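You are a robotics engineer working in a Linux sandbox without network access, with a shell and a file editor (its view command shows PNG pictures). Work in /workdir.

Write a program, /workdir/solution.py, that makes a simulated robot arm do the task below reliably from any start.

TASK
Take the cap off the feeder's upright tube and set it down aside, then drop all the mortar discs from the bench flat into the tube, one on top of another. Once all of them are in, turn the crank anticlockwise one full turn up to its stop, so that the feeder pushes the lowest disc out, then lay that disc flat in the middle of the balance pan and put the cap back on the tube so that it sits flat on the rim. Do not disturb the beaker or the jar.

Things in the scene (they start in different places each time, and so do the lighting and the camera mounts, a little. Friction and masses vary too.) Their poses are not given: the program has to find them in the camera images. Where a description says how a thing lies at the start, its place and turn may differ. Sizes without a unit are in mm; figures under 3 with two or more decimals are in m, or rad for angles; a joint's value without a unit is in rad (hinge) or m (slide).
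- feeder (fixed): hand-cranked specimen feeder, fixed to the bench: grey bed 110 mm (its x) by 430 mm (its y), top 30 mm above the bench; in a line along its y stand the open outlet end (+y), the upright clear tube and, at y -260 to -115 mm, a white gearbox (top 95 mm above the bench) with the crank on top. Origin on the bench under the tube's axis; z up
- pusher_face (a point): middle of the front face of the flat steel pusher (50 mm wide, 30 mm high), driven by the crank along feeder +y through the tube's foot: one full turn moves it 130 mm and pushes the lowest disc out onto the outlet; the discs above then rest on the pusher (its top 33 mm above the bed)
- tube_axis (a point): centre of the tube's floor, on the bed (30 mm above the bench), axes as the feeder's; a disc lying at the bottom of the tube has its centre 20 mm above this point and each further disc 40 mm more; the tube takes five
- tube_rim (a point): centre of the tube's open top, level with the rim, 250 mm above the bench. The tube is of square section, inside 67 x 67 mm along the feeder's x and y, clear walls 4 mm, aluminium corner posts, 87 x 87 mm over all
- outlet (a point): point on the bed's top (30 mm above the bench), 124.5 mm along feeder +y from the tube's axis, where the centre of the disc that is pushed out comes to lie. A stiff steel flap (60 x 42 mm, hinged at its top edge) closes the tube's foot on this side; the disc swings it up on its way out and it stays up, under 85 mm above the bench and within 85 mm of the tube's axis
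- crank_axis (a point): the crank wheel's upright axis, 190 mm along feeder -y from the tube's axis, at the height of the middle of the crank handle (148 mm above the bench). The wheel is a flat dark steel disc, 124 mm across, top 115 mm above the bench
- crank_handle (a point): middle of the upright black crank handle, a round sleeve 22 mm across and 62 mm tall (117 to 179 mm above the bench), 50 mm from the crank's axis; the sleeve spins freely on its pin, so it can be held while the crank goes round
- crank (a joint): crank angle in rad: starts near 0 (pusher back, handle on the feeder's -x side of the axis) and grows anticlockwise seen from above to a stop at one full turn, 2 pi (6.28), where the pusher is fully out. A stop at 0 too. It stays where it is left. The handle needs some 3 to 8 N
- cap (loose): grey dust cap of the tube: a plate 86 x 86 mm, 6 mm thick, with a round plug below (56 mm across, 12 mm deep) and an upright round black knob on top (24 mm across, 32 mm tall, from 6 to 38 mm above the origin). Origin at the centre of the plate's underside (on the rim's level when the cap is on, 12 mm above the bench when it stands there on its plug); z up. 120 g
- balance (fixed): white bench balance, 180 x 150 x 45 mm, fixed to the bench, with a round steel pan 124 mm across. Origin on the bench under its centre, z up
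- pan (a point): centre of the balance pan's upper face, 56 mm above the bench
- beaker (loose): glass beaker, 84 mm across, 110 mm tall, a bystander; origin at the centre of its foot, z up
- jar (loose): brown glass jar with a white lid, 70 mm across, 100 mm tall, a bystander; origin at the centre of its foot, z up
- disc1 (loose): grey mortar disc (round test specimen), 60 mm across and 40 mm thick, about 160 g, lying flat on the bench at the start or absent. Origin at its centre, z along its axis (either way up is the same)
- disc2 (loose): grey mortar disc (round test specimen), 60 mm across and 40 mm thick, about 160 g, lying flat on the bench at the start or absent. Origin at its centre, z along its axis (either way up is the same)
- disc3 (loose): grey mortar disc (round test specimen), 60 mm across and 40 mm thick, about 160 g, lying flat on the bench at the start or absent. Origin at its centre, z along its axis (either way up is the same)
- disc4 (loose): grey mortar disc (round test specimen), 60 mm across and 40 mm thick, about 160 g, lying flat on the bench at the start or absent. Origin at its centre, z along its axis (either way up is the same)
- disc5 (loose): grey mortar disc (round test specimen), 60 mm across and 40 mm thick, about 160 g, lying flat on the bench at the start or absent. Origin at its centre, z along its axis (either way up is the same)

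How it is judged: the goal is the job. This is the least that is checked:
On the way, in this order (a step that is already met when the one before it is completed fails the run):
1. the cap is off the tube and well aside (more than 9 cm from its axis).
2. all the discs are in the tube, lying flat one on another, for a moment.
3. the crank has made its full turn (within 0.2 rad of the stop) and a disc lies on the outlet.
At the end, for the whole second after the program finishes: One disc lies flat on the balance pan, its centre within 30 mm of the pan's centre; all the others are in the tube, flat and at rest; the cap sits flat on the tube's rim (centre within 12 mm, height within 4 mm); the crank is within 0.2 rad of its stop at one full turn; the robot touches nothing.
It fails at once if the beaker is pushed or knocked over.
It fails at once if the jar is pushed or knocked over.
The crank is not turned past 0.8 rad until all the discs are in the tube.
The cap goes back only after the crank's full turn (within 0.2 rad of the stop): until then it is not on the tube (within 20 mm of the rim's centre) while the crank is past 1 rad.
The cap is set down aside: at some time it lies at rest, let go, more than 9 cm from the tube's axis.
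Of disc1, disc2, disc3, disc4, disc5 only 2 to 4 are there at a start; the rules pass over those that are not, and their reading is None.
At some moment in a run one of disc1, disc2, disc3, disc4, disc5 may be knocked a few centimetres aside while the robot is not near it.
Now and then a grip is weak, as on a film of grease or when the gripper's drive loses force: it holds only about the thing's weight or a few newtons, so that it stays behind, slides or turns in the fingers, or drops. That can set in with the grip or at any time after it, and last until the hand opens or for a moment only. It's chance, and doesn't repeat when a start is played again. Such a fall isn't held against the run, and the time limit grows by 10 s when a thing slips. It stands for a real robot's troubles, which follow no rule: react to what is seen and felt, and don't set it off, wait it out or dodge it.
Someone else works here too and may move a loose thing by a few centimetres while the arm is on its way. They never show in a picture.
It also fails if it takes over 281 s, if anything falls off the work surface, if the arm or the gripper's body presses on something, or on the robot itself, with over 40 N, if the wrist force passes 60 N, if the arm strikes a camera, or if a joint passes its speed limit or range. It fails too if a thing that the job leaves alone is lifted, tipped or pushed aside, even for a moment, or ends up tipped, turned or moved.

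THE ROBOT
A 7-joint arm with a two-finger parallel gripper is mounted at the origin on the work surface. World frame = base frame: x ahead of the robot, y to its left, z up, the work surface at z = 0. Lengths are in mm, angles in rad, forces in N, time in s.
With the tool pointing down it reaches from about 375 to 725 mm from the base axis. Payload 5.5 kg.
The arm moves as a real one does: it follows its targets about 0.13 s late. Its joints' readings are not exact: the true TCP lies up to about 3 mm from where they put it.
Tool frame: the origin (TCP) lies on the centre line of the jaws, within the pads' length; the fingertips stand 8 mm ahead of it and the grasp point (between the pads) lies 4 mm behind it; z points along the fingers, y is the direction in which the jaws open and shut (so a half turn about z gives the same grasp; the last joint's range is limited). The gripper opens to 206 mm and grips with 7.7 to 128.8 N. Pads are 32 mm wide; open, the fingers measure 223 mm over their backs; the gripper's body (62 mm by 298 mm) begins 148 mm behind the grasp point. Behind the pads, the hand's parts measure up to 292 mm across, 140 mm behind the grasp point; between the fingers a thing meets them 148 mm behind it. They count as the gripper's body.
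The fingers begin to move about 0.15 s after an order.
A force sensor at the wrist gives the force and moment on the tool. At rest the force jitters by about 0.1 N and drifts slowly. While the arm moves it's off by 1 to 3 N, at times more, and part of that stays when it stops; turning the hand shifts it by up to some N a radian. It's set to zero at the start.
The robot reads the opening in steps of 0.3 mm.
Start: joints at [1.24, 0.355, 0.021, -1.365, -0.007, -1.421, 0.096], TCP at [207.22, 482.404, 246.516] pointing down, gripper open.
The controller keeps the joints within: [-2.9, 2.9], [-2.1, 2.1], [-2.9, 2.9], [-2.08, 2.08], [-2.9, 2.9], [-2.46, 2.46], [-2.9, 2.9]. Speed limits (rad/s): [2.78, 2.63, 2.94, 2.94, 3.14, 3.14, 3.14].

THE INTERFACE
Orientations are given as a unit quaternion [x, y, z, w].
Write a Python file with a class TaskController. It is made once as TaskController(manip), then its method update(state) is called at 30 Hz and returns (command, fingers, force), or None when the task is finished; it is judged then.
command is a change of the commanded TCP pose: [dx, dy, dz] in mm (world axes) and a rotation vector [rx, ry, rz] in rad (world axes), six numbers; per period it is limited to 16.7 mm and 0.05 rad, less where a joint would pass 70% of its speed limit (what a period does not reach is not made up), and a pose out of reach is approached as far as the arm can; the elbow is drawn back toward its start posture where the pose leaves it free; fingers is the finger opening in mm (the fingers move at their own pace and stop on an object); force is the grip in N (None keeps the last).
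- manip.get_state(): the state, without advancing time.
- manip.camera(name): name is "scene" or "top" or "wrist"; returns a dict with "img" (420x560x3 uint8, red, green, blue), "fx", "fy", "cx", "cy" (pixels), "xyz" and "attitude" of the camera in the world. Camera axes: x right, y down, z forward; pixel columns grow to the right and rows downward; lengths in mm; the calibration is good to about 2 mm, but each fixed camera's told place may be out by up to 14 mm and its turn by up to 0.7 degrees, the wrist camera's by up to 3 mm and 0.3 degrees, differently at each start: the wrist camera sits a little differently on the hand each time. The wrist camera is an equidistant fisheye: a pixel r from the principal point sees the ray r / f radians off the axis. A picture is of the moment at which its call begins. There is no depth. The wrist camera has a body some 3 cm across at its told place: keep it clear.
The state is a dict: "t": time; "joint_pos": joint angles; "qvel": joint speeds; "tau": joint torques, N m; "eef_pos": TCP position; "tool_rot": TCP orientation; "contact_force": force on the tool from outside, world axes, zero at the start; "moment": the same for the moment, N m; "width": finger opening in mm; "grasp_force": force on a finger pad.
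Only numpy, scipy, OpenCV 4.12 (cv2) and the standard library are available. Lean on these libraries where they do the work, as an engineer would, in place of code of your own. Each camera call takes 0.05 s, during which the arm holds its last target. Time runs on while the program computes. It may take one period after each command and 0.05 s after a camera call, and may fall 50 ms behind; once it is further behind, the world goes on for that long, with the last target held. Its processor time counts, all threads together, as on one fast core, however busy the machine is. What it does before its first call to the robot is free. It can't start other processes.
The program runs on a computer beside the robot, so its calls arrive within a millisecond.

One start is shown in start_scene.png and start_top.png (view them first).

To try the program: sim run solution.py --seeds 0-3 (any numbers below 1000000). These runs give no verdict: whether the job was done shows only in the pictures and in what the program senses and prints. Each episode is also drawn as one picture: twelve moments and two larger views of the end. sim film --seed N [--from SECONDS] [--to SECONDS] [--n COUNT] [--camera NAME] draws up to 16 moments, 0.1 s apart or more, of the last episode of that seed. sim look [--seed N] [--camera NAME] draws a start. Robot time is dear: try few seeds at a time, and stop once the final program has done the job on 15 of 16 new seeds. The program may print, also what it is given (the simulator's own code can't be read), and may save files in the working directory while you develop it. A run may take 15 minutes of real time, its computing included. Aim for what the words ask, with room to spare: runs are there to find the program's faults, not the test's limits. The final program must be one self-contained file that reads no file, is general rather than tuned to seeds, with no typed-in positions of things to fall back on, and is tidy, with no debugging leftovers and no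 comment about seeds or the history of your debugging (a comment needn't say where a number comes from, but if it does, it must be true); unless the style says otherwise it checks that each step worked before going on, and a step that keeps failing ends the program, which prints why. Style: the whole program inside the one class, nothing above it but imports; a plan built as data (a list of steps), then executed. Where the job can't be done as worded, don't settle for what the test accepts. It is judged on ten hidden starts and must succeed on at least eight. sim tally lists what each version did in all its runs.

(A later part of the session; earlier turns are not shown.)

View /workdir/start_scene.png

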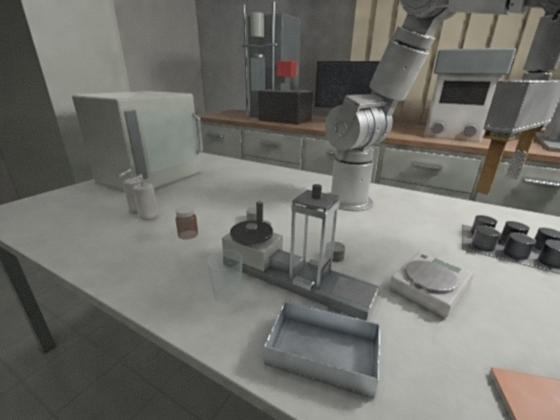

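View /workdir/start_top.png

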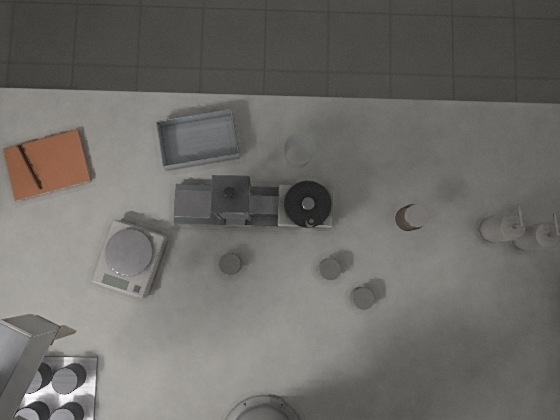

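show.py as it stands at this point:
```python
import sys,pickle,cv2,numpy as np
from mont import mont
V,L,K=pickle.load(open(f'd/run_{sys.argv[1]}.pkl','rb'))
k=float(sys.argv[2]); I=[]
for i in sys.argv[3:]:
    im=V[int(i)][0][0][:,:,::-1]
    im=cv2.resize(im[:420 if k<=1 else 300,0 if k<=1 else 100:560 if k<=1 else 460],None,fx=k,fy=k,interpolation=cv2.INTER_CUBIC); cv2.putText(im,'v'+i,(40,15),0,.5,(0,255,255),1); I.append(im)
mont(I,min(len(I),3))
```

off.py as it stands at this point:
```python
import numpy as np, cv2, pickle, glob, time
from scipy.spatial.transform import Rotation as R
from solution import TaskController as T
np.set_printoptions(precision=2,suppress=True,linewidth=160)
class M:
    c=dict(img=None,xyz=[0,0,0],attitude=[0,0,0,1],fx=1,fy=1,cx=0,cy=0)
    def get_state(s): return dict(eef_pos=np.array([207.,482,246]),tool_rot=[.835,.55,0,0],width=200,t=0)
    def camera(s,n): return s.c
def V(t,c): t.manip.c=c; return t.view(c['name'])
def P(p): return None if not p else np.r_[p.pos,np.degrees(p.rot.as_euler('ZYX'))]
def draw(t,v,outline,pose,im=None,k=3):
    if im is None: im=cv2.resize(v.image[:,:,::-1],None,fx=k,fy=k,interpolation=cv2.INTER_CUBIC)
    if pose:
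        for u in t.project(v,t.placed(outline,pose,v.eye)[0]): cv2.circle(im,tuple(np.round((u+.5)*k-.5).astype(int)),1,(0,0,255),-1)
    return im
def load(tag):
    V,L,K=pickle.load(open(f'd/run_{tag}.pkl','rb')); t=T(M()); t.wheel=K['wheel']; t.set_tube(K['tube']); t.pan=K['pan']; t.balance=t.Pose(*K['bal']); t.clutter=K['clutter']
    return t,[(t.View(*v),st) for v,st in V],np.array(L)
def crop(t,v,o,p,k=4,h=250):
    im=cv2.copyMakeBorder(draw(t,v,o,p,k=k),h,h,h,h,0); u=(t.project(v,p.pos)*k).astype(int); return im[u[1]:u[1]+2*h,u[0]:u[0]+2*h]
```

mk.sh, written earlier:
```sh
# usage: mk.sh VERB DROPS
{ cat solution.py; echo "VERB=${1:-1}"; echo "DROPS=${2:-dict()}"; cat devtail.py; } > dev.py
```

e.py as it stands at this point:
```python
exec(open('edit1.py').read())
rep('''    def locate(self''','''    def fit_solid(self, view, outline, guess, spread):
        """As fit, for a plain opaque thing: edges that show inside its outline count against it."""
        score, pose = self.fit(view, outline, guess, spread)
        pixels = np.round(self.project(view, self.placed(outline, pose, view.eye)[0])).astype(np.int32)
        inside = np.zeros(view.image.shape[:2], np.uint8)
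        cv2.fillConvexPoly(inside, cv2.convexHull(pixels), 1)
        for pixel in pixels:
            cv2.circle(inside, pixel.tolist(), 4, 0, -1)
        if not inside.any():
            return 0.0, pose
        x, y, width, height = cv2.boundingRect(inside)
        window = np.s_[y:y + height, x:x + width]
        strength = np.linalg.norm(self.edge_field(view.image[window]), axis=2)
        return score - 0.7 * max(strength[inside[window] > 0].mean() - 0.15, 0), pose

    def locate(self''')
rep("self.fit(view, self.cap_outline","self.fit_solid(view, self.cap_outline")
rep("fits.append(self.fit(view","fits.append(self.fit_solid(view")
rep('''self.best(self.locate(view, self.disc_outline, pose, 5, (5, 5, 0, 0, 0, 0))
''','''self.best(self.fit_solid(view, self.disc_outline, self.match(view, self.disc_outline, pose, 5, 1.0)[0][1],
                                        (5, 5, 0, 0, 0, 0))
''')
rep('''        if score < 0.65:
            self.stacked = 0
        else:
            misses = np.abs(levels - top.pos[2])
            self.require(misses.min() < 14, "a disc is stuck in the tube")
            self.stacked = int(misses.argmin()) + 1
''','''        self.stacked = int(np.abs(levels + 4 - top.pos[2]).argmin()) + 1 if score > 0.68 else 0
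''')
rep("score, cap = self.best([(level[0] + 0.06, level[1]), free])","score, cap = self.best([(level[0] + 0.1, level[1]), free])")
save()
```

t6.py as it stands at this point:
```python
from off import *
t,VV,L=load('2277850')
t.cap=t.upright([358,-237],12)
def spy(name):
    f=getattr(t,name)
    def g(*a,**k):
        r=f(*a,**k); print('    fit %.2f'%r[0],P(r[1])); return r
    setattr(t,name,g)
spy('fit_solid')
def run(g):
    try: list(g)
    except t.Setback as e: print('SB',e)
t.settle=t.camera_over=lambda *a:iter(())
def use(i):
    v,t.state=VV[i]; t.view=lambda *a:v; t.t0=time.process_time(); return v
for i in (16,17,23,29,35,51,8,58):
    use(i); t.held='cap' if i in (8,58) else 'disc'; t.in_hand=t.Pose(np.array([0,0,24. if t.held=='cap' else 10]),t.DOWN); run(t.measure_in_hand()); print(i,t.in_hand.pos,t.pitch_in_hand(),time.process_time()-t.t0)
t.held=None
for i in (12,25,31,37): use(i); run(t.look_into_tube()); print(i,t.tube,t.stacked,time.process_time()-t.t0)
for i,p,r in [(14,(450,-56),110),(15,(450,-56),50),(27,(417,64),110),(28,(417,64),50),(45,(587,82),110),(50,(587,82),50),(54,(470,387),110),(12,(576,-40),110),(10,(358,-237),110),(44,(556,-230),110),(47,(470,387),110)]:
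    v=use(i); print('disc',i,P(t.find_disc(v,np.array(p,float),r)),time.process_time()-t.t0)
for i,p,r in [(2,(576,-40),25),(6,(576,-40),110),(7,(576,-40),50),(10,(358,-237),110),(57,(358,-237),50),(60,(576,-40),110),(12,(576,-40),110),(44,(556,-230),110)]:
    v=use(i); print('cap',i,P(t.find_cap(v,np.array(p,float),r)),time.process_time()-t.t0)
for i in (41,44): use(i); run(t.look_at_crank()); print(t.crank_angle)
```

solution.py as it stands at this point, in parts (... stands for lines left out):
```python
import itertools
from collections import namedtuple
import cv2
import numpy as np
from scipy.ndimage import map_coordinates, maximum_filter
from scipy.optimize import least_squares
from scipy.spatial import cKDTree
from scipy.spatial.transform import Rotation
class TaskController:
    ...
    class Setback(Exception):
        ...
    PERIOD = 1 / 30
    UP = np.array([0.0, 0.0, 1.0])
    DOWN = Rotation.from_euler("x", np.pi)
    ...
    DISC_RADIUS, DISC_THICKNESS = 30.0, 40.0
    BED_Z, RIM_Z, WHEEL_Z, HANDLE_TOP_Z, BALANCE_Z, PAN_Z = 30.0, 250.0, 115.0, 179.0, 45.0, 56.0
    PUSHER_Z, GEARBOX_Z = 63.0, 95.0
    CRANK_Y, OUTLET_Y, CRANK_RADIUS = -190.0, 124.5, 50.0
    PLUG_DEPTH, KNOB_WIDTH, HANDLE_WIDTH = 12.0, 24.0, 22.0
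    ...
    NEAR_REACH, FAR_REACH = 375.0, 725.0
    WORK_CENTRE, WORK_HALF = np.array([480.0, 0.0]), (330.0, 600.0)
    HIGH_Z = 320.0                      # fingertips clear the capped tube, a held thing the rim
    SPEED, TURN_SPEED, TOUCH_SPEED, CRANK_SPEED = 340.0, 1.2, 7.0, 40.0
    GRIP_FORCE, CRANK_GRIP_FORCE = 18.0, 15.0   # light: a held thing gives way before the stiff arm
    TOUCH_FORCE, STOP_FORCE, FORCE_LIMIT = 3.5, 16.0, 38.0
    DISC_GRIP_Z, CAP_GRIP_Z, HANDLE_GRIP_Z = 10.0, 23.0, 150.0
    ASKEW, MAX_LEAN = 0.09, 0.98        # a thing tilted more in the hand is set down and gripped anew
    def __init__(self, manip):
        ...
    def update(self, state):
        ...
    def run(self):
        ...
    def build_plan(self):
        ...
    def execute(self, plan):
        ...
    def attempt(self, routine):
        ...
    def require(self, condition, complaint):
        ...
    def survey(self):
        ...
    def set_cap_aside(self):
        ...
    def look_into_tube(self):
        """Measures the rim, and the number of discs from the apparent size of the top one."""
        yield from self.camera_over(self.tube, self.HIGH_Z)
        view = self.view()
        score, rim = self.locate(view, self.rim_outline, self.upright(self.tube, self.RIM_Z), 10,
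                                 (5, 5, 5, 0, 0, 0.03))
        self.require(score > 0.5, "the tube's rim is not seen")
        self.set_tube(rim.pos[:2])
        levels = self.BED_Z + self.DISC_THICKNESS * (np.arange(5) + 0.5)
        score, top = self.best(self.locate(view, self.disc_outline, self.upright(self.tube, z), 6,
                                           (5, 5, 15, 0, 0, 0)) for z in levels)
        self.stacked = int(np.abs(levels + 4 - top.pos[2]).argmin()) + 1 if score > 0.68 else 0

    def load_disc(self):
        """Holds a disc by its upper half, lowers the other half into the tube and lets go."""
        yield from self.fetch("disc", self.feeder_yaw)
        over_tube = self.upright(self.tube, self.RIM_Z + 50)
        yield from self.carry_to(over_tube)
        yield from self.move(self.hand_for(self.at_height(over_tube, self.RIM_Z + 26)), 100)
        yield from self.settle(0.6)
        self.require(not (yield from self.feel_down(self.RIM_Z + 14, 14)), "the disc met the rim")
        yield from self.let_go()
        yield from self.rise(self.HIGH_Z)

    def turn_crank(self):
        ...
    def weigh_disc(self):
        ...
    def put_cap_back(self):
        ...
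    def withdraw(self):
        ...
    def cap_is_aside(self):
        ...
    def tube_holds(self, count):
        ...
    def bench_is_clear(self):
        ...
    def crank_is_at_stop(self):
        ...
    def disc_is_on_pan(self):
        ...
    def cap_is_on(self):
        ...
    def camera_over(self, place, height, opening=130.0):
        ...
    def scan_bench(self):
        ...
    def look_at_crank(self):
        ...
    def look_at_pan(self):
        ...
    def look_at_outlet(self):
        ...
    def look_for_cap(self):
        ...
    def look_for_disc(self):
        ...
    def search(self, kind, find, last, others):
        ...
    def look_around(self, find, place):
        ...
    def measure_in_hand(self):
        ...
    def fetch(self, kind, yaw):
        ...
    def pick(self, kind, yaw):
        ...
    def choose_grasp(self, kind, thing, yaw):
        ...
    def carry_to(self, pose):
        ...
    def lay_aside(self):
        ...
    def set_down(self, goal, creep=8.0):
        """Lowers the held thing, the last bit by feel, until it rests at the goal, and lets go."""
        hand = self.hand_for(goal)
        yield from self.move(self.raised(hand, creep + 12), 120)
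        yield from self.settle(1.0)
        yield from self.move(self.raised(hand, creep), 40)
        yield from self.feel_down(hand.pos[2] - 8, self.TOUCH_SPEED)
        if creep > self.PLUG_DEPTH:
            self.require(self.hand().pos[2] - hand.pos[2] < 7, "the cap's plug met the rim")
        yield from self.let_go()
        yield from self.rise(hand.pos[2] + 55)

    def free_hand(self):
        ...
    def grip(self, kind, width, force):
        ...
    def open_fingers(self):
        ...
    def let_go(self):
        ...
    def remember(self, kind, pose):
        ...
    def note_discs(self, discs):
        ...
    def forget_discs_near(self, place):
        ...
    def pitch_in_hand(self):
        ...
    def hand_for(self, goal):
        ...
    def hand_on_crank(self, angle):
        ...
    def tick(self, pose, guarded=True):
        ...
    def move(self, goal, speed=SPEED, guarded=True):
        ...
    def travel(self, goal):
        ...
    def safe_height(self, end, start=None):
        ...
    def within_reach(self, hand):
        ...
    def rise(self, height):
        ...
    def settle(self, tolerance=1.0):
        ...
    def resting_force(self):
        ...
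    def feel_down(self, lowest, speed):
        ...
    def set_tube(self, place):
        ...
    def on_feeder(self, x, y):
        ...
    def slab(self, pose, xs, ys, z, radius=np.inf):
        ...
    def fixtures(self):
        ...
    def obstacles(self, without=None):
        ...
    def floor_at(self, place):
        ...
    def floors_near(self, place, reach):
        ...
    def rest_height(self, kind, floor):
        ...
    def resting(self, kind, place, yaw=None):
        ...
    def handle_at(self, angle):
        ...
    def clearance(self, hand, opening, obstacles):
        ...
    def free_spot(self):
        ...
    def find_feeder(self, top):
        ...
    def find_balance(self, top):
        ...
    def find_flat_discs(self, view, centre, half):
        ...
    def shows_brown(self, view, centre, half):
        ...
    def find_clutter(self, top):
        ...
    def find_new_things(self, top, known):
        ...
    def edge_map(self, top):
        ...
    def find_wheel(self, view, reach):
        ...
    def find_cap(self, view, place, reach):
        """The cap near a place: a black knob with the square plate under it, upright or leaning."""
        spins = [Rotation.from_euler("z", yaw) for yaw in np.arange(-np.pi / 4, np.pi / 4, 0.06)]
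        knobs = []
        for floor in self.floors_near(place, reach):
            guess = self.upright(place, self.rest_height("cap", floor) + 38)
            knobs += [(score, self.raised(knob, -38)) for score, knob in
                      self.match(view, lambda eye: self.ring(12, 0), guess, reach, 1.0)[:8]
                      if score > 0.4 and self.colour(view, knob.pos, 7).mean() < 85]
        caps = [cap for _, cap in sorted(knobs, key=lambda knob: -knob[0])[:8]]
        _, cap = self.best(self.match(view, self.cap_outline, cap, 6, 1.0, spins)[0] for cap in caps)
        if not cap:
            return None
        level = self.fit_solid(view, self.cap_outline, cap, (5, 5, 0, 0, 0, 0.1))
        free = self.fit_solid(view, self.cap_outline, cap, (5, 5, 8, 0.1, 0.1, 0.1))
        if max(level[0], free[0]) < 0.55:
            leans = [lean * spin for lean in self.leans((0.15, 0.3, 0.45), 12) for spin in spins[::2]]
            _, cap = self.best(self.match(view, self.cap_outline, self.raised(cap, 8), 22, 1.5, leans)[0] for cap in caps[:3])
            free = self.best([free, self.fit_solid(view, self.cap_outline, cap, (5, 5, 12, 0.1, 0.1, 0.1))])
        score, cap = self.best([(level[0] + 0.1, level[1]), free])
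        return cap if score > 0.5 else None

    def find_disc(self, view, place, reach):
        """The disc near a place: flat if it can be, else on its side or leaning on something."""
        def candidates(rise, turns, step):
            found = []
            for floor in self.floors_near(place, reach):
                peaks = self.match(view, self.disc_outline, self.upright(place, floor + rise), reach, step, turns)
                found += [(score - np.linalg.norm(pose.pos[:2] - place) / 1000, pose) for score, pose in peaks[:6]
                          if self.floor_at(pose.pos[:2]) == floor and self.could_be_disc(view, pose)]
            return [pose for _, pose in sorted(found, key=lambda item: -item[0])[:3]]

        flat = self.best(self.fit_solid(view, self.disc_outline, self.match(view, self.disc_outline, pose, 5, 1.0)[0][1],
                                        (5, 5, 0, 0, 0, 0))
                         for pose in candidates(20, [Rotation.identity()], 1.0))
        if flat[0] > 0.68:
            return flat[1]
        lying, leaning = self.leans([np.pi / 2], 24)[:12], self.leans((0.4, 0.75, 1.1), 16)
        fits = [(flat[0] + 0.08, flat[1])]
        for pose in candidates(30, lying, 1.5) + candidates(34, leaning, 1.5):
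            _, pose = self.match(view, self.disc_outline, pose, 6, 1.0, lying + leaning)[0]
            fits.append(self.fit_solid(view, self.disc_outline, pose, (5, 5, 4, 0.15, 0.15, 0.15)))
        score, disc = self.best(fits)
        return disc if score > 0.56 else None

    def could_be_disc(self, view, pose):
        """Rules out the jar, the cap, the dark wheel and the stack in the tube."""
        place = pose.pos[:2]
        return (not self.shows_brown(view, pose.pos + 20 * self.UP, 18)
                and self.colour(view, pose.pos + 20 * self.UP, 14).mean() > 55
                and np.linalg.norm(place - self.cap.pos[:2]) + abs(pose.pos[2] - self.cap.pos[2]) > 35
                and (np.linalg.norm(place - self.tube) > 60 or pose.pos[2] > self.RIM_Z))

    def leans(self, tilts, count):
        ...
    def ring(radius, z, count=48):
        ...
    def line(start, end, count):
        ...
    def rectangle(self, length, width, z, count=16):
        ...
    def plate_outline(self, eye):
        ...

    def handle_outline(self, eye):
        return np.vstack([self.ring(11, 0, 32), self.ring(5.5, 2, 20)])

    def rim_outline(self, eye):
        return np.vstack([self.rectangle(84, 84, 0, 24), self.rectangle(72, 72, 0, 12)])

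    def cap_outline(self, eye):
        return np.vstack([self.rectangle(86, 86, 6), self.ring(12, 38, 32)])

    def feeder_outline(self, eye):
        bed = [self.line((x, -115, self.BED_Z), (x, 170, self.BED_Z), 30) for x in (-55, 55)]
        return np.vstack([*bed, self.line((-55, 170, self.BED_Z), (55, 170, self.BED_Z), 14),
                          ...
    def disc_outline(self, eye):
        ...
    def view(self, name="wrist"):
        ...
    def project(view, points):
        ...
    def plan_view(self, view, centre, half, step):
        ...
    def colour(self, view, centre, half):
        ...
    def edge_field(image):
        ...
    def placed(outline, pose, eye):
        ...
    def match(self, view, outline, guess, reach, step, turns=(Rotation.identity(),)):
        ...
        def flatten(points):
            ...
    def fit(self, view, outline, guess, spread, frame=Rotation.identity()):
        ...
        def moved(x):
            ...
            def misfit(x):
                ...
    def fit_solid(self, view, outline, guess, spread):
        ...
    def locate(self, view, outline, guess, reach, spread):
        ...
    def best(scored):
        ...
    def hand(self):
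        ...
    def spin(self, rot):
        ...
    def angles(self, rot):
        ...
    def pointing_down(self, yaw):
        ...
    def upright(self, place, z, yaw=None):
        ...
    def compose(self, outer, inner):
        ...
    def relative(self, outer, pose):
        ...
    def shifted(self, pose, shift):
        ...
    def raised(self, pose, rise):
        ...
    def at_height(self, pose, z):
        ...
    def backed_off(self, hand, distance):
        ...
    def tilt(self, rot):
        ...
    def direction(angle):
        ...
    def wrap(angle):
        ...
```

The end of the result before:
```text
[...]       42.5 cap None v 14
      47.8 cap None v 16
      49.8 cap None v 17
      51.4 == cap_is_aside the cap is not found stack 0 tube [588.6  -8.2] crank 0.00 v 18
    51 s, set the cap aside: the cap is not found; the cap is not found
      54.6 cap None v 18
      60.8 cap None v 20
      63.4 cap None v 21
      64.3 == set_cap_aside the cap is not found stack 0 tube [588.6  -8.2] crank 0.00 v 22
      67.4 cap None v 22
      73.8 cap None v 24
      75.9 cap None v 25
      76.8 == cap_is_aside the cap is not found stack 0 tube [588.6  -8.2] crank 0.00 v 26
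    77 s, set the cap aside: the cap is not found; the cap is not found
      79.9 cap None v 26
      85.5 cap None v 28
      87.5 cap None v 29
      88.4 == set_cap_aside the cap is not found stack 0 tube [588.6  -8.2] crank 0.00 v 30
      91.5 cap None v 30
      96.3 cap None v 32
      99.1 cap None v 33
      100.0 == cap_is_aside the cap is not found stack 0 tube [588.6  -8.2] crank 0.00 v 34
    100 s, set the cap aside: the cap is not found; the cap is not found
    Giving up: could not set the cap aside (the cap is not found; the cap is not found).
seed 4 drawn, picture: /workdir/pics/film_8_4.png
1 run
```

```bash
cd /workdir; python3 show.py 2c7b 1 6 7 8 9; cp m.png m1.png; python3 show.py 2277850 2 28 7 57
```

View /workdir/m1.png

View /workdir/m.png

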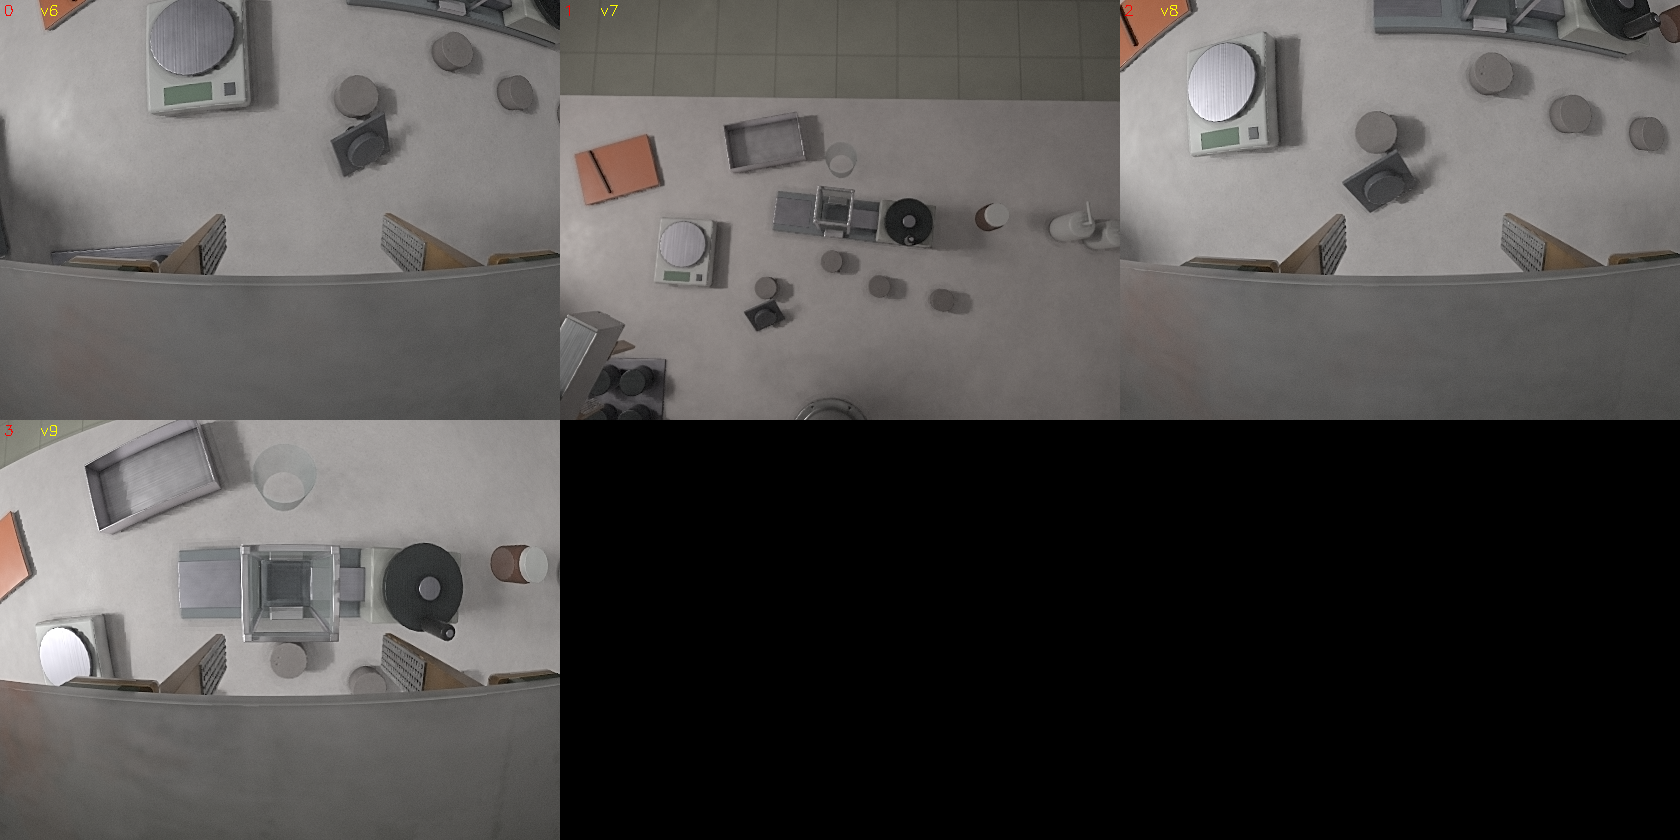

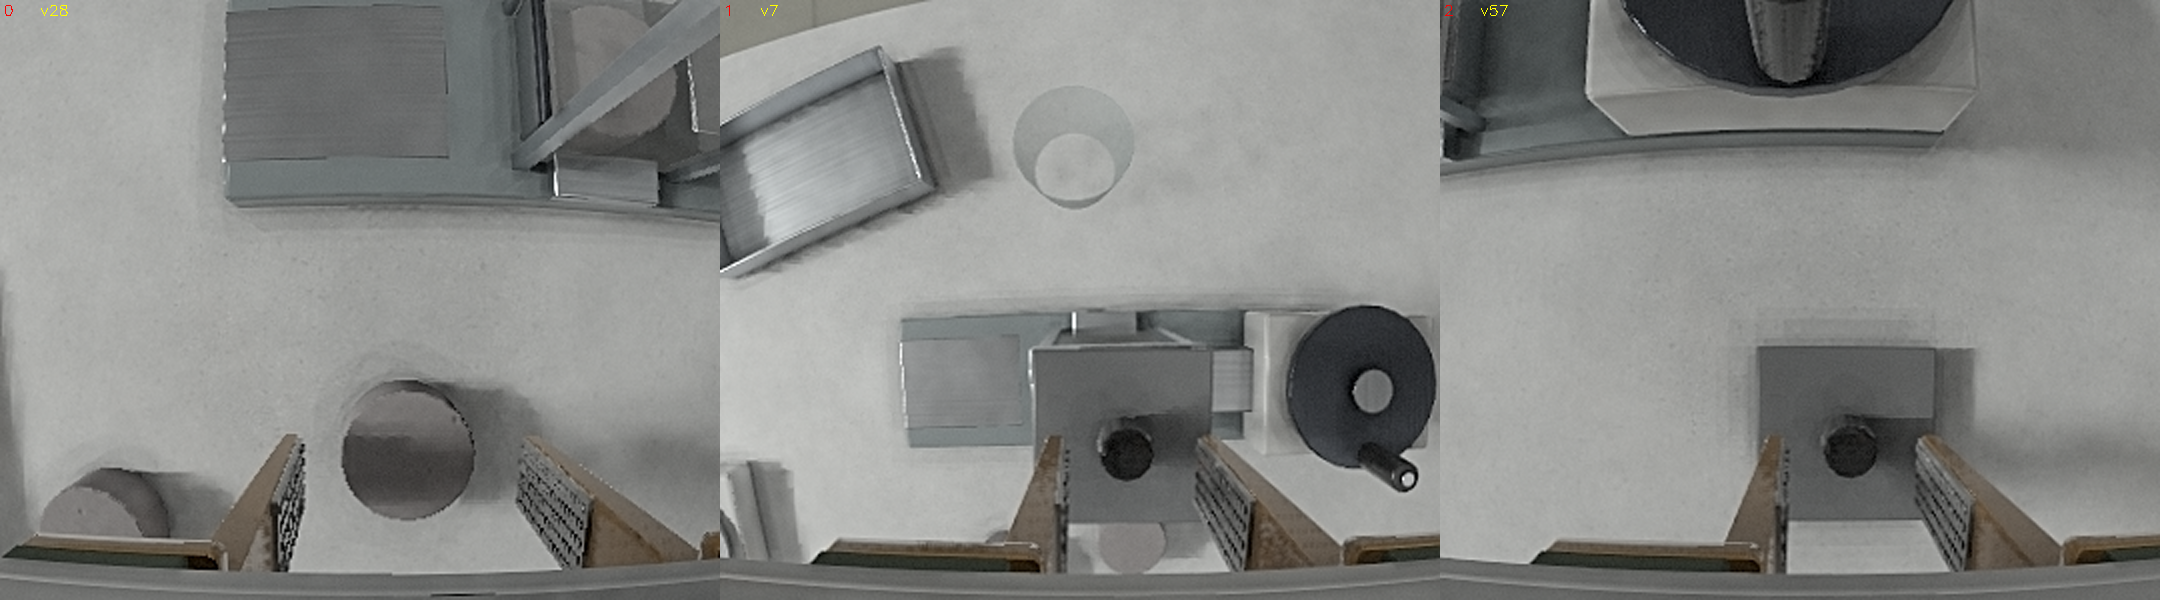

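```bash
cd /workdir; cat > e.py <<'EOF'
exec(open('edit1.py').read())
rep('''self.best(self.fit_solid(view, self.disc_outline, self.match(view, self.disc_outline, pose, 5, 1.0)[0][1],
                                        (5, 5, 0, 0, 0, 0))
''','''self.best(self.locate(view, self.disc_outline, pose, 5, (5, 5, 0, 0, 0, 0))
''')
rep("if flat[0] > 0.68:","if flat[0] > 0.63:")
rep("fits = [(flat[0] + 0.08, flat[1])]","fits = [flat]")
rep("return disc if score > 0.56 else None","return disc if score > 0.5 else None")
rep("level = self.fit_solid(view, self.cap_outline","level = self.fit(view, self.cap_outline")
rep("if score > 0.4 and self.colour(view, knob.pos, 7).mean() < 85]","if score > 0.4 and self.colour(view, knob.pos, 7).mean() < 0.8 * self.colour(view, knob.pos, 30).mean()]")
rep("score, cap = self.best([(level[0] + 0.1, level[1]), free])","score, cap = self.best([level, free])")
save()
EOF
python3 e.py; sed -i "s/^spy('fit_solid')//" t6.py; python3 t6.py | tail -n +13
sh mk.sh 1 "{2:1.5,4:2.2,6:2.5,8:2.0,10:2.7,12:2.35}"; sim run dev.py --seeds 4 | grep -v '== '
```

```text
disc 14 [450.41 -56.23  20.    -5.78   0.     0.  ] 0.21794870499999952
disc 15 [452.13 -57.02  20.    -5.78   0.     0.  ] 0.10883663200000004
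disc 27 [416.95  64.17  20.    -5.78   0.     0.  ] 0.15273834899999983
disc 28 [417.36  64.59  20.    -5.78   0.     0.  ] 0.10785633400000005
disc 45 [587.03  82.52  50.    -5.78   0.     0.  ] 0.19058879199999978
disc 50 [590.71  81.19  50.    -5.78   0.     0.  ] 0.15396623800000064
disc 54 [469.84 387.45  76.    -5.78   0.     0.  ] 0.17495508699999984
disc 12 None 1.7230287080000002
disc 10 None 1.0042661019999999
disc 44 None 1.867884278000001
disc 47 None 1.4615517430000011
cap 2 [574.88 -42.86 250.    -6.45   0.     0.  ] 0.2354843829999993
cap 6 [575.69 -41.81 250.    -6.97   0.     0.  ] 0.5841096700000001
cap 7 [577.2  -41.78 250.    -5.43   0.     0.  ] 0.4255731160000007
cap 10 [ 358.46 -236.95   12.     -6.15    0.      0.  ] 0.34710047100000097
cap 57 [ 360.43 -236.06   12.     -5.47    0.      0.  ] 0.2527376459999999
cap 60 [576.33 -40.94 250.    -5.62   0.     0.  ] 0.5085268670000005
cap 12 None 3.057610328999999
cap 44 None 0.09409121599999892
0.06764885289164324
0.015880688775006035
seed 4: ran (145.55 s, 13.35 s of it while the program computed)
  peaks (forces smoothed over 0.04 s; joint_speed as a share of its limit): {'wrist_N': 23.68, 'joint_speed': 0.35}
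  printed:
    tag 1a55
      5.4 cap [588.6  -8.2 250.   -3.7   0.    0. ] v 2
      7.6 cap [590.3  -6.5 244.5  -3.2   0.2   1. ] v 4
      9.4 cap [591.2  -5.5 250.   -3.7   0.    0. ] v 5
      16.7 True pitch -1.3 in hand cap [-0.5 -0.1 30.2] v 6
      20.6 feel False above lowest 0.6
      23.2 cap [288.3 320.5  12.   -6.2   0.    0. ] v 7
      29.9 disc [ 369.2 -295.1   20.    -5.7    0.     0. ] v 9
      31.7 disc [ 371.7 -295.3   20.    -5.7    0.     0. ] v 10
      34.8 TEST DROP disc [ 374.1 -295.6  306.4]
    38 s, load disc 1: the disc slipped out of the hand; the tube holds 0 discs, not 1
      40.8 disc [ 307.1 -382.2   20.    -5.8    0.     0. ] v 12
      42.5 disc [ 305.2 -381.1   20.    -5.8    0.     0. ] v 13
      45.3 disc [ 307.5 -381.7   20.    -5.8    0.     0. ] v 14
      51.6 True pitch 0.5 in hand disc [-0.1 -0.1 12.6] v 15
      54.6 feel False above lowest 0.1
      58.6 disc [ 402.5 -125.8   20.    -5.8    0.     0. ] v 17
      59.4 disc [ 403.8 -126.    20.    -5.8    0.     0. ] v 18
      61.2 disc [ 405.8 -126.    20.    -5.8    0.     0. ] v 19
    68 s, load disc 2: the disc slipped out of the hand; the tube holds 1 discs, not 2
      69.7 disc [ 411.7 -125.8   20.    -5.8    0.     0. ] v 21
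      71.6 disc [ 413.8 -125.7   20.    -5.8    0.     0. ] v 22
      76.5 True pitch 0.4 in hand disc [ 0.4 -0.  13.1] v 23
      80.6 feel False above lowest -0.1
      83.7 disc [469.5   3.6  20.   -5.8   0.    0. ] v 25
      86.4 disc [470.8   3.2  20.   -5.8   0.    0. ] v 26
      90.5 TEST DROP disc [587.5  -4.9 309.9]
      90.8 True pitch -44.4 in hand disc [ 8.9  0.5 29.8] v 27
    While freeing the hand: the disc slipped out of the hand
      95.6 disc [397.2 179.4  20.   -5.8   0.    0. ] v 29
      97.5 disc [398.1 179.4  20.   -5.8   0.    0. ] v 30
      102.6 True pitch 0.2 in hand disc [ 0.5 -0.1 12.5] v 31
      105.6 feel False above lowest 0.5
    108 s, load disc 4: the tube holds 0 discs, not 4
      108.4 disc [587.8 -87.6 107.5  -2.  -25.5  82.5] v 33
      110.8 disc [581.7 -76.7 114.   61.6 -75.  -67.3] v 34
    113 s, load disc 4: no way to grip the disc; the tube holds 0 discs, not 4
      114.2 disc [ 581.5  -75.5  107.5 -104.3   69.5  -98.8] v 36
    118 s, load disc 4: no way to grip the disc; the tube holds 0 discs, not 4
      118.8 disc None v 38
      127.3 disc None v 40
    131 s, load disc 4: the disc is not found; the tube holds 0 discs, not 4
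      131.9 disc None v 42
      140.9 disc None v 44
    144 s, load disc 4: the disc is not found; the tube holds 0 discs, not 4
    Giving up: could not load disc 4 (the disc is not found; the tube holds 0 discs, not 4).
seed 4 drawn, picture: /workdir/pics/film_9_4.png
1 run
```

```bash
cd /workdir; python3 show.py 1a55 1.6 16 24 27 28 32 33; python3 -c "
from off import *
t,VV,L=load('1a55')
m=(L[:,0]>61)&(L[:,0]<65.5);print(L[m][::3,:12].round(1))
for i in (8,16,24,28,32):
    v=VV[i][0]
    print(i,[(round(s,2),round(p.pos[2])) for s,p in (t.locate(v,t.disc_outline,t.upright(t.tube,z),6,(5,5,15,0,0,0)) for z in (50,90,130,170,210))])
"
```

View /workdir/m.png

```text
[[  61.   403.8 -126.    66.   402.9 -124.2   66.9   -0.4    3.1   -1.9   88.1    0. ]
 [  61.1  403.8 -126.    66.   403.8 -125.    66.8    0.5    2.9    0.2   88.1    0. ]
 [  61.3  404.5 -126.1   63.9  403.6 -125.4   66.9    0.1    3.    -0.1   88.1    0. ]
 [  61.4  405.8 -126.1   60.   405.2 -125.6   66.3   -0.3    2.9    0.2   88.1    0. ]
 [  61.5  405.8 -126.1   58.   406.8 -125.7   62.9    0.5    2.2   -0.4   88.1    0. ]
 [  61.6  405.8 -126.1   52.5  407.4 -125.8   59.6    0.2    2.6    0.1   88.1    0. ]
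 [  61.7  405.8 -126.1   45.   410.2 -126.5   55.8    1.6    2.     1.5   88.1    0. ]
 [  61.8  405.8 -126.1   37.5  409.8 -126.5   48.6    1.     3.1   -0.1   88.1    0. ]
 [  61.9  405.8 -126.1   32.   406.7 -125.8   39.8    1.1    2.9   -0.4   88.1    0. ]
 [  62.   405.8 -126.1   30.   404.7 -125.5   32.8    0.2    2.9   -0.5   88.1    0. ]
 [  62.1  405.8 -126.1   30.   404.6 -125.5   29.9    0.     3.5   -0.8   88.1    0. ]
 [  62.2  405.8 -126.1   30.   405.  -125.6   29.7    0.1    2.8   -0.    88.1    0. ]
 [  62.3  405.8 -126.1   30.   404.9 -125.6   29.8    0.     2.8    0.2   88.1    0. ]
 [  62.4  405.8 -126.1   30.   404.8 -125.5   29.9   -0.     2.7    0.1   88.1    0. ]
 [  62.5  405.8 -126.1   30.   404.6 -125.5   29.9    0.1    3.1    0.1   88.1    0. ]
 [  62.6  405.8 -126.1   30.   404.5 -125.4   30.     0.1    2.8    0.1   88.1    0. ]
 [  62.7  405.8 -126.1   30.   404.7 -125.5   30.2    0.1    2.9    0.1   88.1    0. ]
 [  62.8  405.8 -126.1   30.   405.7 -125.7   30.6    0.1    3.     0.5   88.1    0. ]
 [  62.9  405.8 -126.1   30.   406.3 -125.8   30.8    0.2    2.8    0.3   88.1    0. ]
 [  63.   405.8 -126.1   30.   406.3 -125.8   30.6    0.1    2.5    0.1   88.1    0. ]
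 [  63.1  405.8 -126.1   30.   406.1 -125.8   30.4   -0.1    2.3   -0.1   75.8    0. ]
 [  63.2  405.8 -126.1   30.   406.2 -125.8   30.4   -1.2    3.2    1.6   59.7   18. ]
 [  63.3  405.8 -126.1   30.   406.2 -125.8   30.4   -1.3    3.4    1.8   59.7   18. ]
 [  63.4  405.8 -126.1   32.4  406.2 -125.8   30.4   -2.3    3.4    0.6   59.7   18. ]
 [  63.5  405.8 -126.1   42.5  406.4 -125.9   31.     0.8    2.4   -2.8   59.7   18. ]
 [  63.6  405.8 -126.1   52.6  403.5 -124.7   36.7   -0.8    3.    -2.2   59.7   18. ]
 [  63.7  405.8 -126.1   55.5  405.8 -124.2   48.2   -0.9    3.5   -0.5   59.7   18. ]
 [  63.8  405.8 -126.1   62.7  409.3 -125.3   56.6    1.6    2.1   -0.4   59.5   10.6]
 [  63.9  405.8 -126.1   67.   406.3 -125.    61.7   -0.7    3.3    0.4   19.6    0. ]
 [  64.   405.8 -126.1   67.   406.5 -125.4   66.9    0.4    2.3    1.5    4.3    0. ]
 [  64.1  405.8 -126.1   67.   407.5 -125.7   68.2    0.1    2.9   -0.4   23.1    0. ]
 [  64.2  405.8 -126.1   67.   407.1 -125.7   68.2    0.2    2.7   -0.1   47.9    0. ]
 [  64.3  405.8 -126.1   67.   407.  -125.8   68.2   -0.     2.6    0.1   73.3    0. ]
 [  64.4  405.8 -126.1   67.3  406.9 -125.9   68.3    0.4    2.7   -0.2   86.1    0. ]
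 [  64.5  405.8 -126.1   71.1  406.3 -125.8   68.3    1.1    2.5   -0.3   87.8    0. ]
 [  64.6  405.8 -126.1   78.8  403.4 -125.2   69.1   -0.1    3.3   -1.3   87.8    0. ]
 [  64.7  405.8 -126.1   89.3  402.4 -125.2   74.9   -0.9    2.9   -1.    88.1    0. ]
 [  64.8  405.8 -126.1  101.   404.4 -125.5   86.1    1.1    2.7    0.1   88.1    0. ]
 [  64.9  405.8 -126.1  112.   406.4 -125.9   99.1    0.8    3.2    0.4   88.1    0. ]
 [  65.   405.8 -126.1  120.8  407.2 -126.   111.    -0.1    2.     0.2   88.1    0. ]
 [  65.1  405.8 -126.1  126.   407.4 -126.   120.4   -0.2    2.8    0.3   88.1    0. ]
 [  65.2  405.8 -126.1  127.8  407.3 -126.1  126.1    0.4    3.     1.    88.1    0. ]
 [  65.3  405.8 -126.1  139.2  406.1 -125.9  128.5    0.8    2.6   -0.6   88.1    0. ]
 [  65.4  405.8 -126.1  162.2  401.8 -125.3  135.    -0.9    5.4   -2.3   88.1    0. ]
 [  65.5  405.8 -126.1  192.6  400.  -125.6  153.8   -0.5    2.6   -4.    88.1    0. ]]
8 [(0.45, 70), (0.5, 99), (0.56, 118), (0.5, 164), (0.29, 194)]
16 [(0.85, 46), (0.84, 47), (0.62, 120), (0.54, 160), (0.39, 208)]
24 [(0.81, 84), (0.8, 85), (0.64, 115), (0.54, 171), (0.36, 208)]
28 [(0.42, 61), (0.82, 129), (0.82, 129), (0.6, 165), (0.42, 219)]
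32 [(0.25, 91), (0.33, 98), (0.64, 169), (0.62, 174), (0.46, 193)]
```

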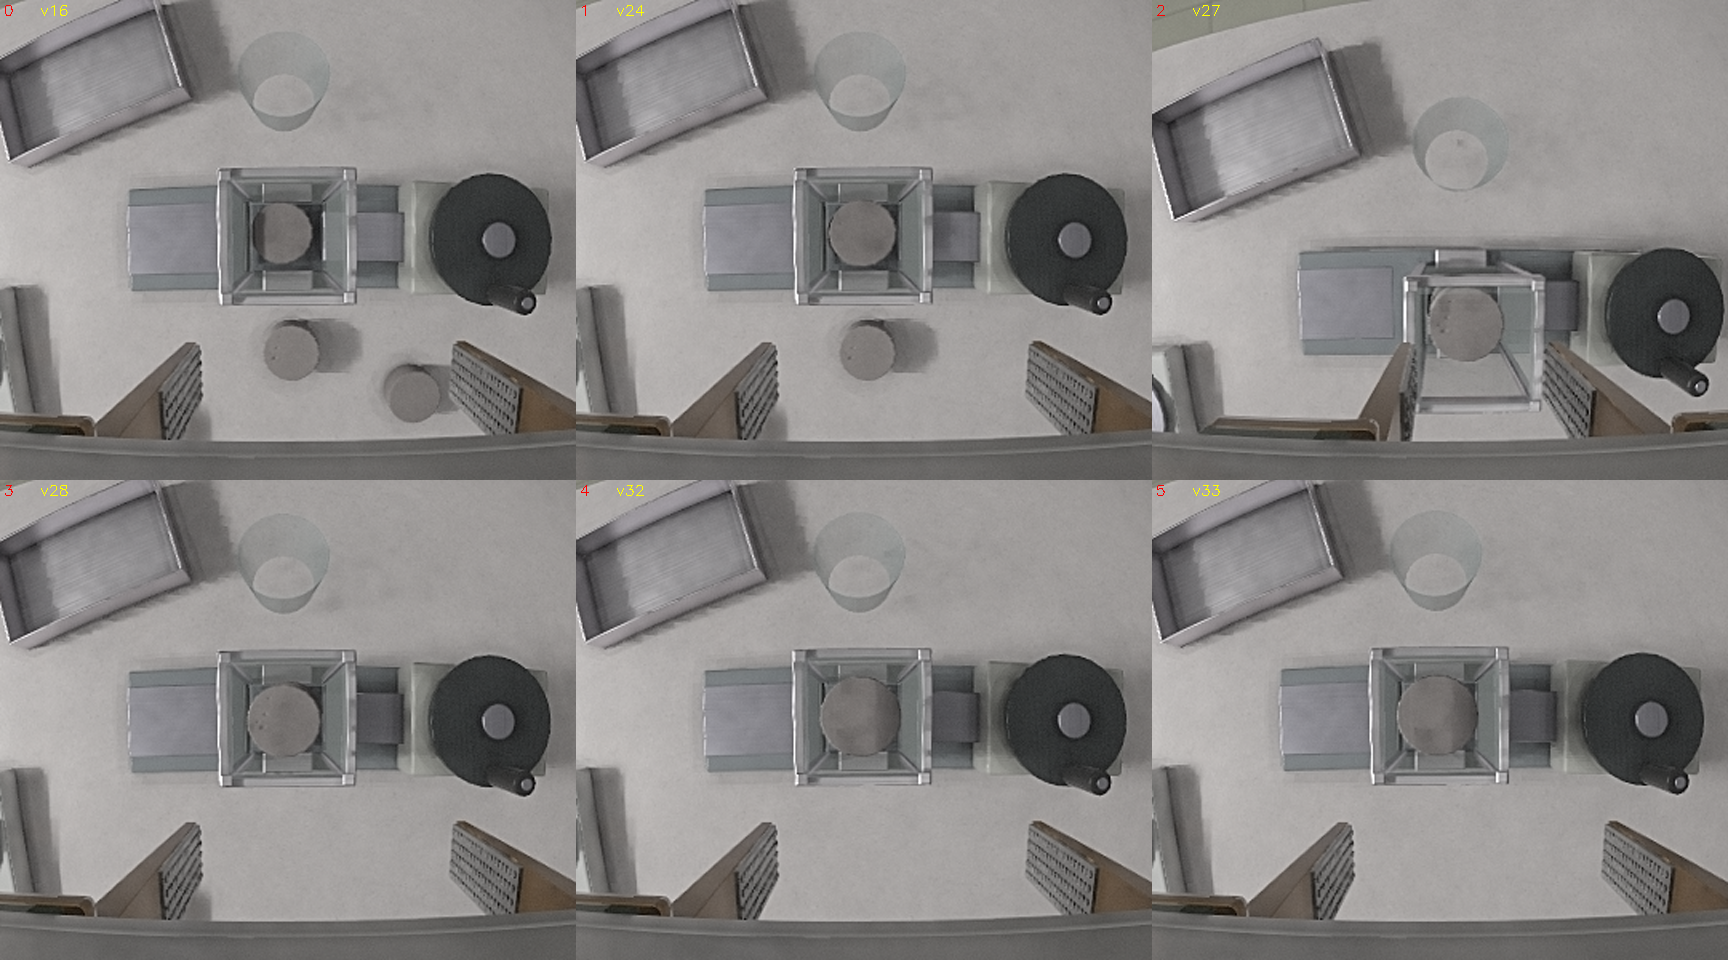

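```bash
cd /workdir; cat > e.py <<'EOF'
exec(open('edit1.py').read())
rep('''        score, top = self.best(self.locate(view, self.disc_outline, self.upright(self.tube, z), 6,
                                           (5, 5, 15, 0, 0, 0)) for z in levels)
        self.stacked = int(np.abs(levels + 4 - top.pos[2]).argmin()) + 1 if score > 0.68 else 0
''','''        score, top = self.best(self.locate(view, self.stack_outline, self.upright(self.tube, z), 6,
                                           (5, 5, 15, 0, 0, 0)) for z in levels)
        self.stacked = int(np.abs(levels - top.pos[2]).argmin()) + 1 if score > 0.45 else 0
''')
rep('''    def cap_outline(self''','''    def stack_outline(self, eye):
        """The top disc in the tube: only the arcs towards the corners, which no wall resembles."""
        ring = self.ring(self.DISC_RADIUS - 0.4, self.DISC_THICKNESS / 2, 96)
        return ring[np.abs(ring[:, :2]).min(axis=1) > 10]

    def cap_outline(self''')
rep('''        def candidates(rise, turns, step):
            found = []
            for floor in self.floors_near(place, reach):
''','''        def candidates(rise, turns, step, highest):
            found = []
            for floor in filter(lambda z: z <= highest, self.floors_near(place, reach)):
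''')
rep("candidates(20, [Rotation.identity()], 1.0)","candidates(20, [Rotation.identity()], 1.0, self.WHEEL_Z)")
rep("candidates(30, lying, 1.5) + candidates(34, leaning, 1.5)","candidates(30, lying, 1.5, self.PAN_Z) + candidates(34, leaning, 1.5, self.PAN_Z)")
rep("(np.linalg.norm(place - self.tube) > 60 or pose.pos[2] > self.RIM_Z))","np.linalg.norm(place - self.tube) > 60)")
rep("hand.pos[2] - 8, self.TOUCH","hand.pos[2] - 14, self.TOUCH")
rep("self.RIM_Z + 26","self.RIM_Z + 29")
save()
EOF
python3 e.py; python3 -c "
from off import *
for tag,ii in [('1a55',(8,16,24,28,32)),('2277850',(12,25,31,37))]:
  t,VV,L=load(tag)
  for i in ii:
    v=VV[i][0]
    print(i,[(round(s,2),round(p.pos[2])) for s,p in (t.locate(v,t.stack_outline,t.upright(t.tube,z),6,(5,5,15,0,0,0)) for z in (50,90,130,170,210))])
"
sh mk.sh 1 "{2:1.5,4:2.2,6:2.5,8:2.0,10:2.7,12:2.35}"; sim run dev.py --seeds 3 | grep -v '== '
```

```text
8 [(0.35, 64), (0.31, 90), (0.4, 138), (0.3, 169), (0.3, 207)]
16 [(0.77, 46), (0.74, 51), (0.35, 119), (0.36, 152), (0.32, 202)]
24 [(0.83, 84), (0.83, 85), (0.6, 129), (0.46, 167), (0.21, 216)]
28 [(0.49, 51), (0.82, 128), (0.82, 129), (0.44, 155), (0.39, 191)]
32 [(0.25, 66), (0.32, 116), (0.4, 134), (0.53, 175), (0.36, 195)]
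12 [(0.3, 74), (0.25, 111), (0.28, 134), (0.32, 153), (0.17, 204)]
25 [(0.88, 51), (0.52, 94), (0.45, 121), (0.46, 143), (0.26, 203)]
31 [(0.9, 90), (0.9, 91), (0.6, 122), (0.4, 175), (0.24, 207)]
37 [(0.68, 109), (0.89, 131), (0.89, 131), (0.45, 169), (0.29, 195)]
seed 3: ran (165.68 s, 13.88 s of it while the program computed)
  peaks (forces smoothed over 0.04 s; joint_speed as a share of its limit): {'wrist_N': 23.56, 'joint_speed': 0.41}; upsets: ['disc3 was moved 25 mm at 7.7 s', 'disc5 knocked at 34.5 s']
  printed:
    tag 67c1
      5.9 cap [538.5  15.2 250.    2.8   0.    0. ] v 2
      8.3 cap [539.8  15.5 250.    2.8   0.    0. ] v 4
      10.0 cap [539.6  15.  250.    4.1   0.    0. ] v 5
      16.9 True pitch 1.1 in hand cap [ 0.3 -0.1 23.9] v 6
      20.9 feel True above lowest 12.0
      23.4 cap [ 363.8 -227.6   -2.     0.9   -1.4    0.7] v 7
      28.0 disc [405.1 -31.5  20.    1.    0.    0. ] v 9
      31.4 disc [406.5 -32.6  20.    1.    0.    0. ] v 10
      35.0 TEST DROP disc [408.5 -31.4 306.4]
    39 s, load disc 1: the disc slipped out of the hand; the tube holds 0 discs, not 1
      40.2 disc [419.   52.1  20.    1.    0.    0. ] v 12
      41.4 disc [420.5  52.2  20.    1.    0.    0. ] v 13
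      44.0 disc [420.9  51.8  20.    1.    0.    0. ] v 14
      48.4 True pitch 0.2 in hand disc [ 1.4 -0.2  9.6] v 15
      51.6 feel False above lowest 0.4
      55.4 disc [387.4 231.7  20.    1.    0.    0. ] v 17
      56.5 disc [388.1 231.8  20.    1.    0.    0. ] v 18
      58.4 disc [388.  231.4  20.    1.    0.    0. ] v 19
      62.1 TEST DROP disc [459.2 161.3 313.5]
    66 s, load disc 2: the disc slipped out of the hand; the tube holds 1 discs, not 2
      66.3 disc [528.8 114.3  50.    1.    0.    0. ] v 21
      67.5 disc [530.1 114.1  50.    1.    0.    0. ] v 22
      70.6 disc [531.2 114.6  50.    1.    0.    0. ] v 23
      77.1 True pitch 0.2 in hand disc [ 1.1 -0.4  6.7] v 24
      80.0 feel False above lowest 0.5
      90.6 disc [ 391.4 -128.1   20.     1.     0.     0. ] v 27
      91.5 disc [ 392.2 -128.5   20.     1.     0.     0. ] v 28
      93.3 disc [ 393.2 -129.    20.     1.     0.     0. ] v 29
      97.4 TEST DROP disc [531.4   1.  312.6]
      97.9 False pitch 0.0 in hand disc [ 0.  -0.4 10. ] v 30
    While freeing the hand: the disc slipped out of the hand
      124.6 disc [539.7 141.6  50.    1.    0.    0. ] v 36
      125.1 disc [539.8 141.5  50.    1.    0.    0. ] v 37
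      128.5 disc [540.9 139.9  50.    1.    0.    0. ] v 38
      132.2 TEST DROP disc [553.9 228.8 313.4]
      136.2 disc None v 39
      142.2 disc [539.   75.2  66.5   1.3   8.5  88.3] v 41
    144 s, lay the disc on the pan: the disc slipped out of the hand; the disc is not flat in the middle of the pan
      144.7 disc [539.2  72.3  76.4   1.4  10.3  84.8] v 42
      147.3 disc [539.   74.4  70.1   1.6  -1.3  89.1] v 43
    149 s, lay the disc on the pan: no way to grip the disc; the disc is not flat in the middle of the pan
      149.7 disc [539.   73.3  81.3   1.    7.6  87.9] v 44
      152.1 disc [538.9  74.   77.8   1.3   3.8  89.1] v 45
    154 s, lay the disc on the pan: no way to grip the disc; the disc is not flat in the middle of the pan
      154.7 disc [538.9  72.8  80.3   0.1  21.4  86.9] v 46
      157.3 disc [538.9  74.4  71.2   2.3  -0.9  88.8] v 47
    159 s, lay the disc on the pan: no way to grip the disc; the disc is not flat in the middle of the pan
      160.0 disc [538.8  74.7  75.1   2.6   1.4  90.5] v 48
      162.5 disc [538.8  75.1  85.5   2.4  14.4  93.1] v 49
    164 s, lay the disc on the pan: no way to grip the disc; the disc is not flat in the middle of the pan
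    Giving up: could not lay the disc on the pan (no way to grip the disc; the disc is not flat in the middle of the pan).
seed 3 drawn, picture: /workdir/pics/film_10_3.png
1 run
```

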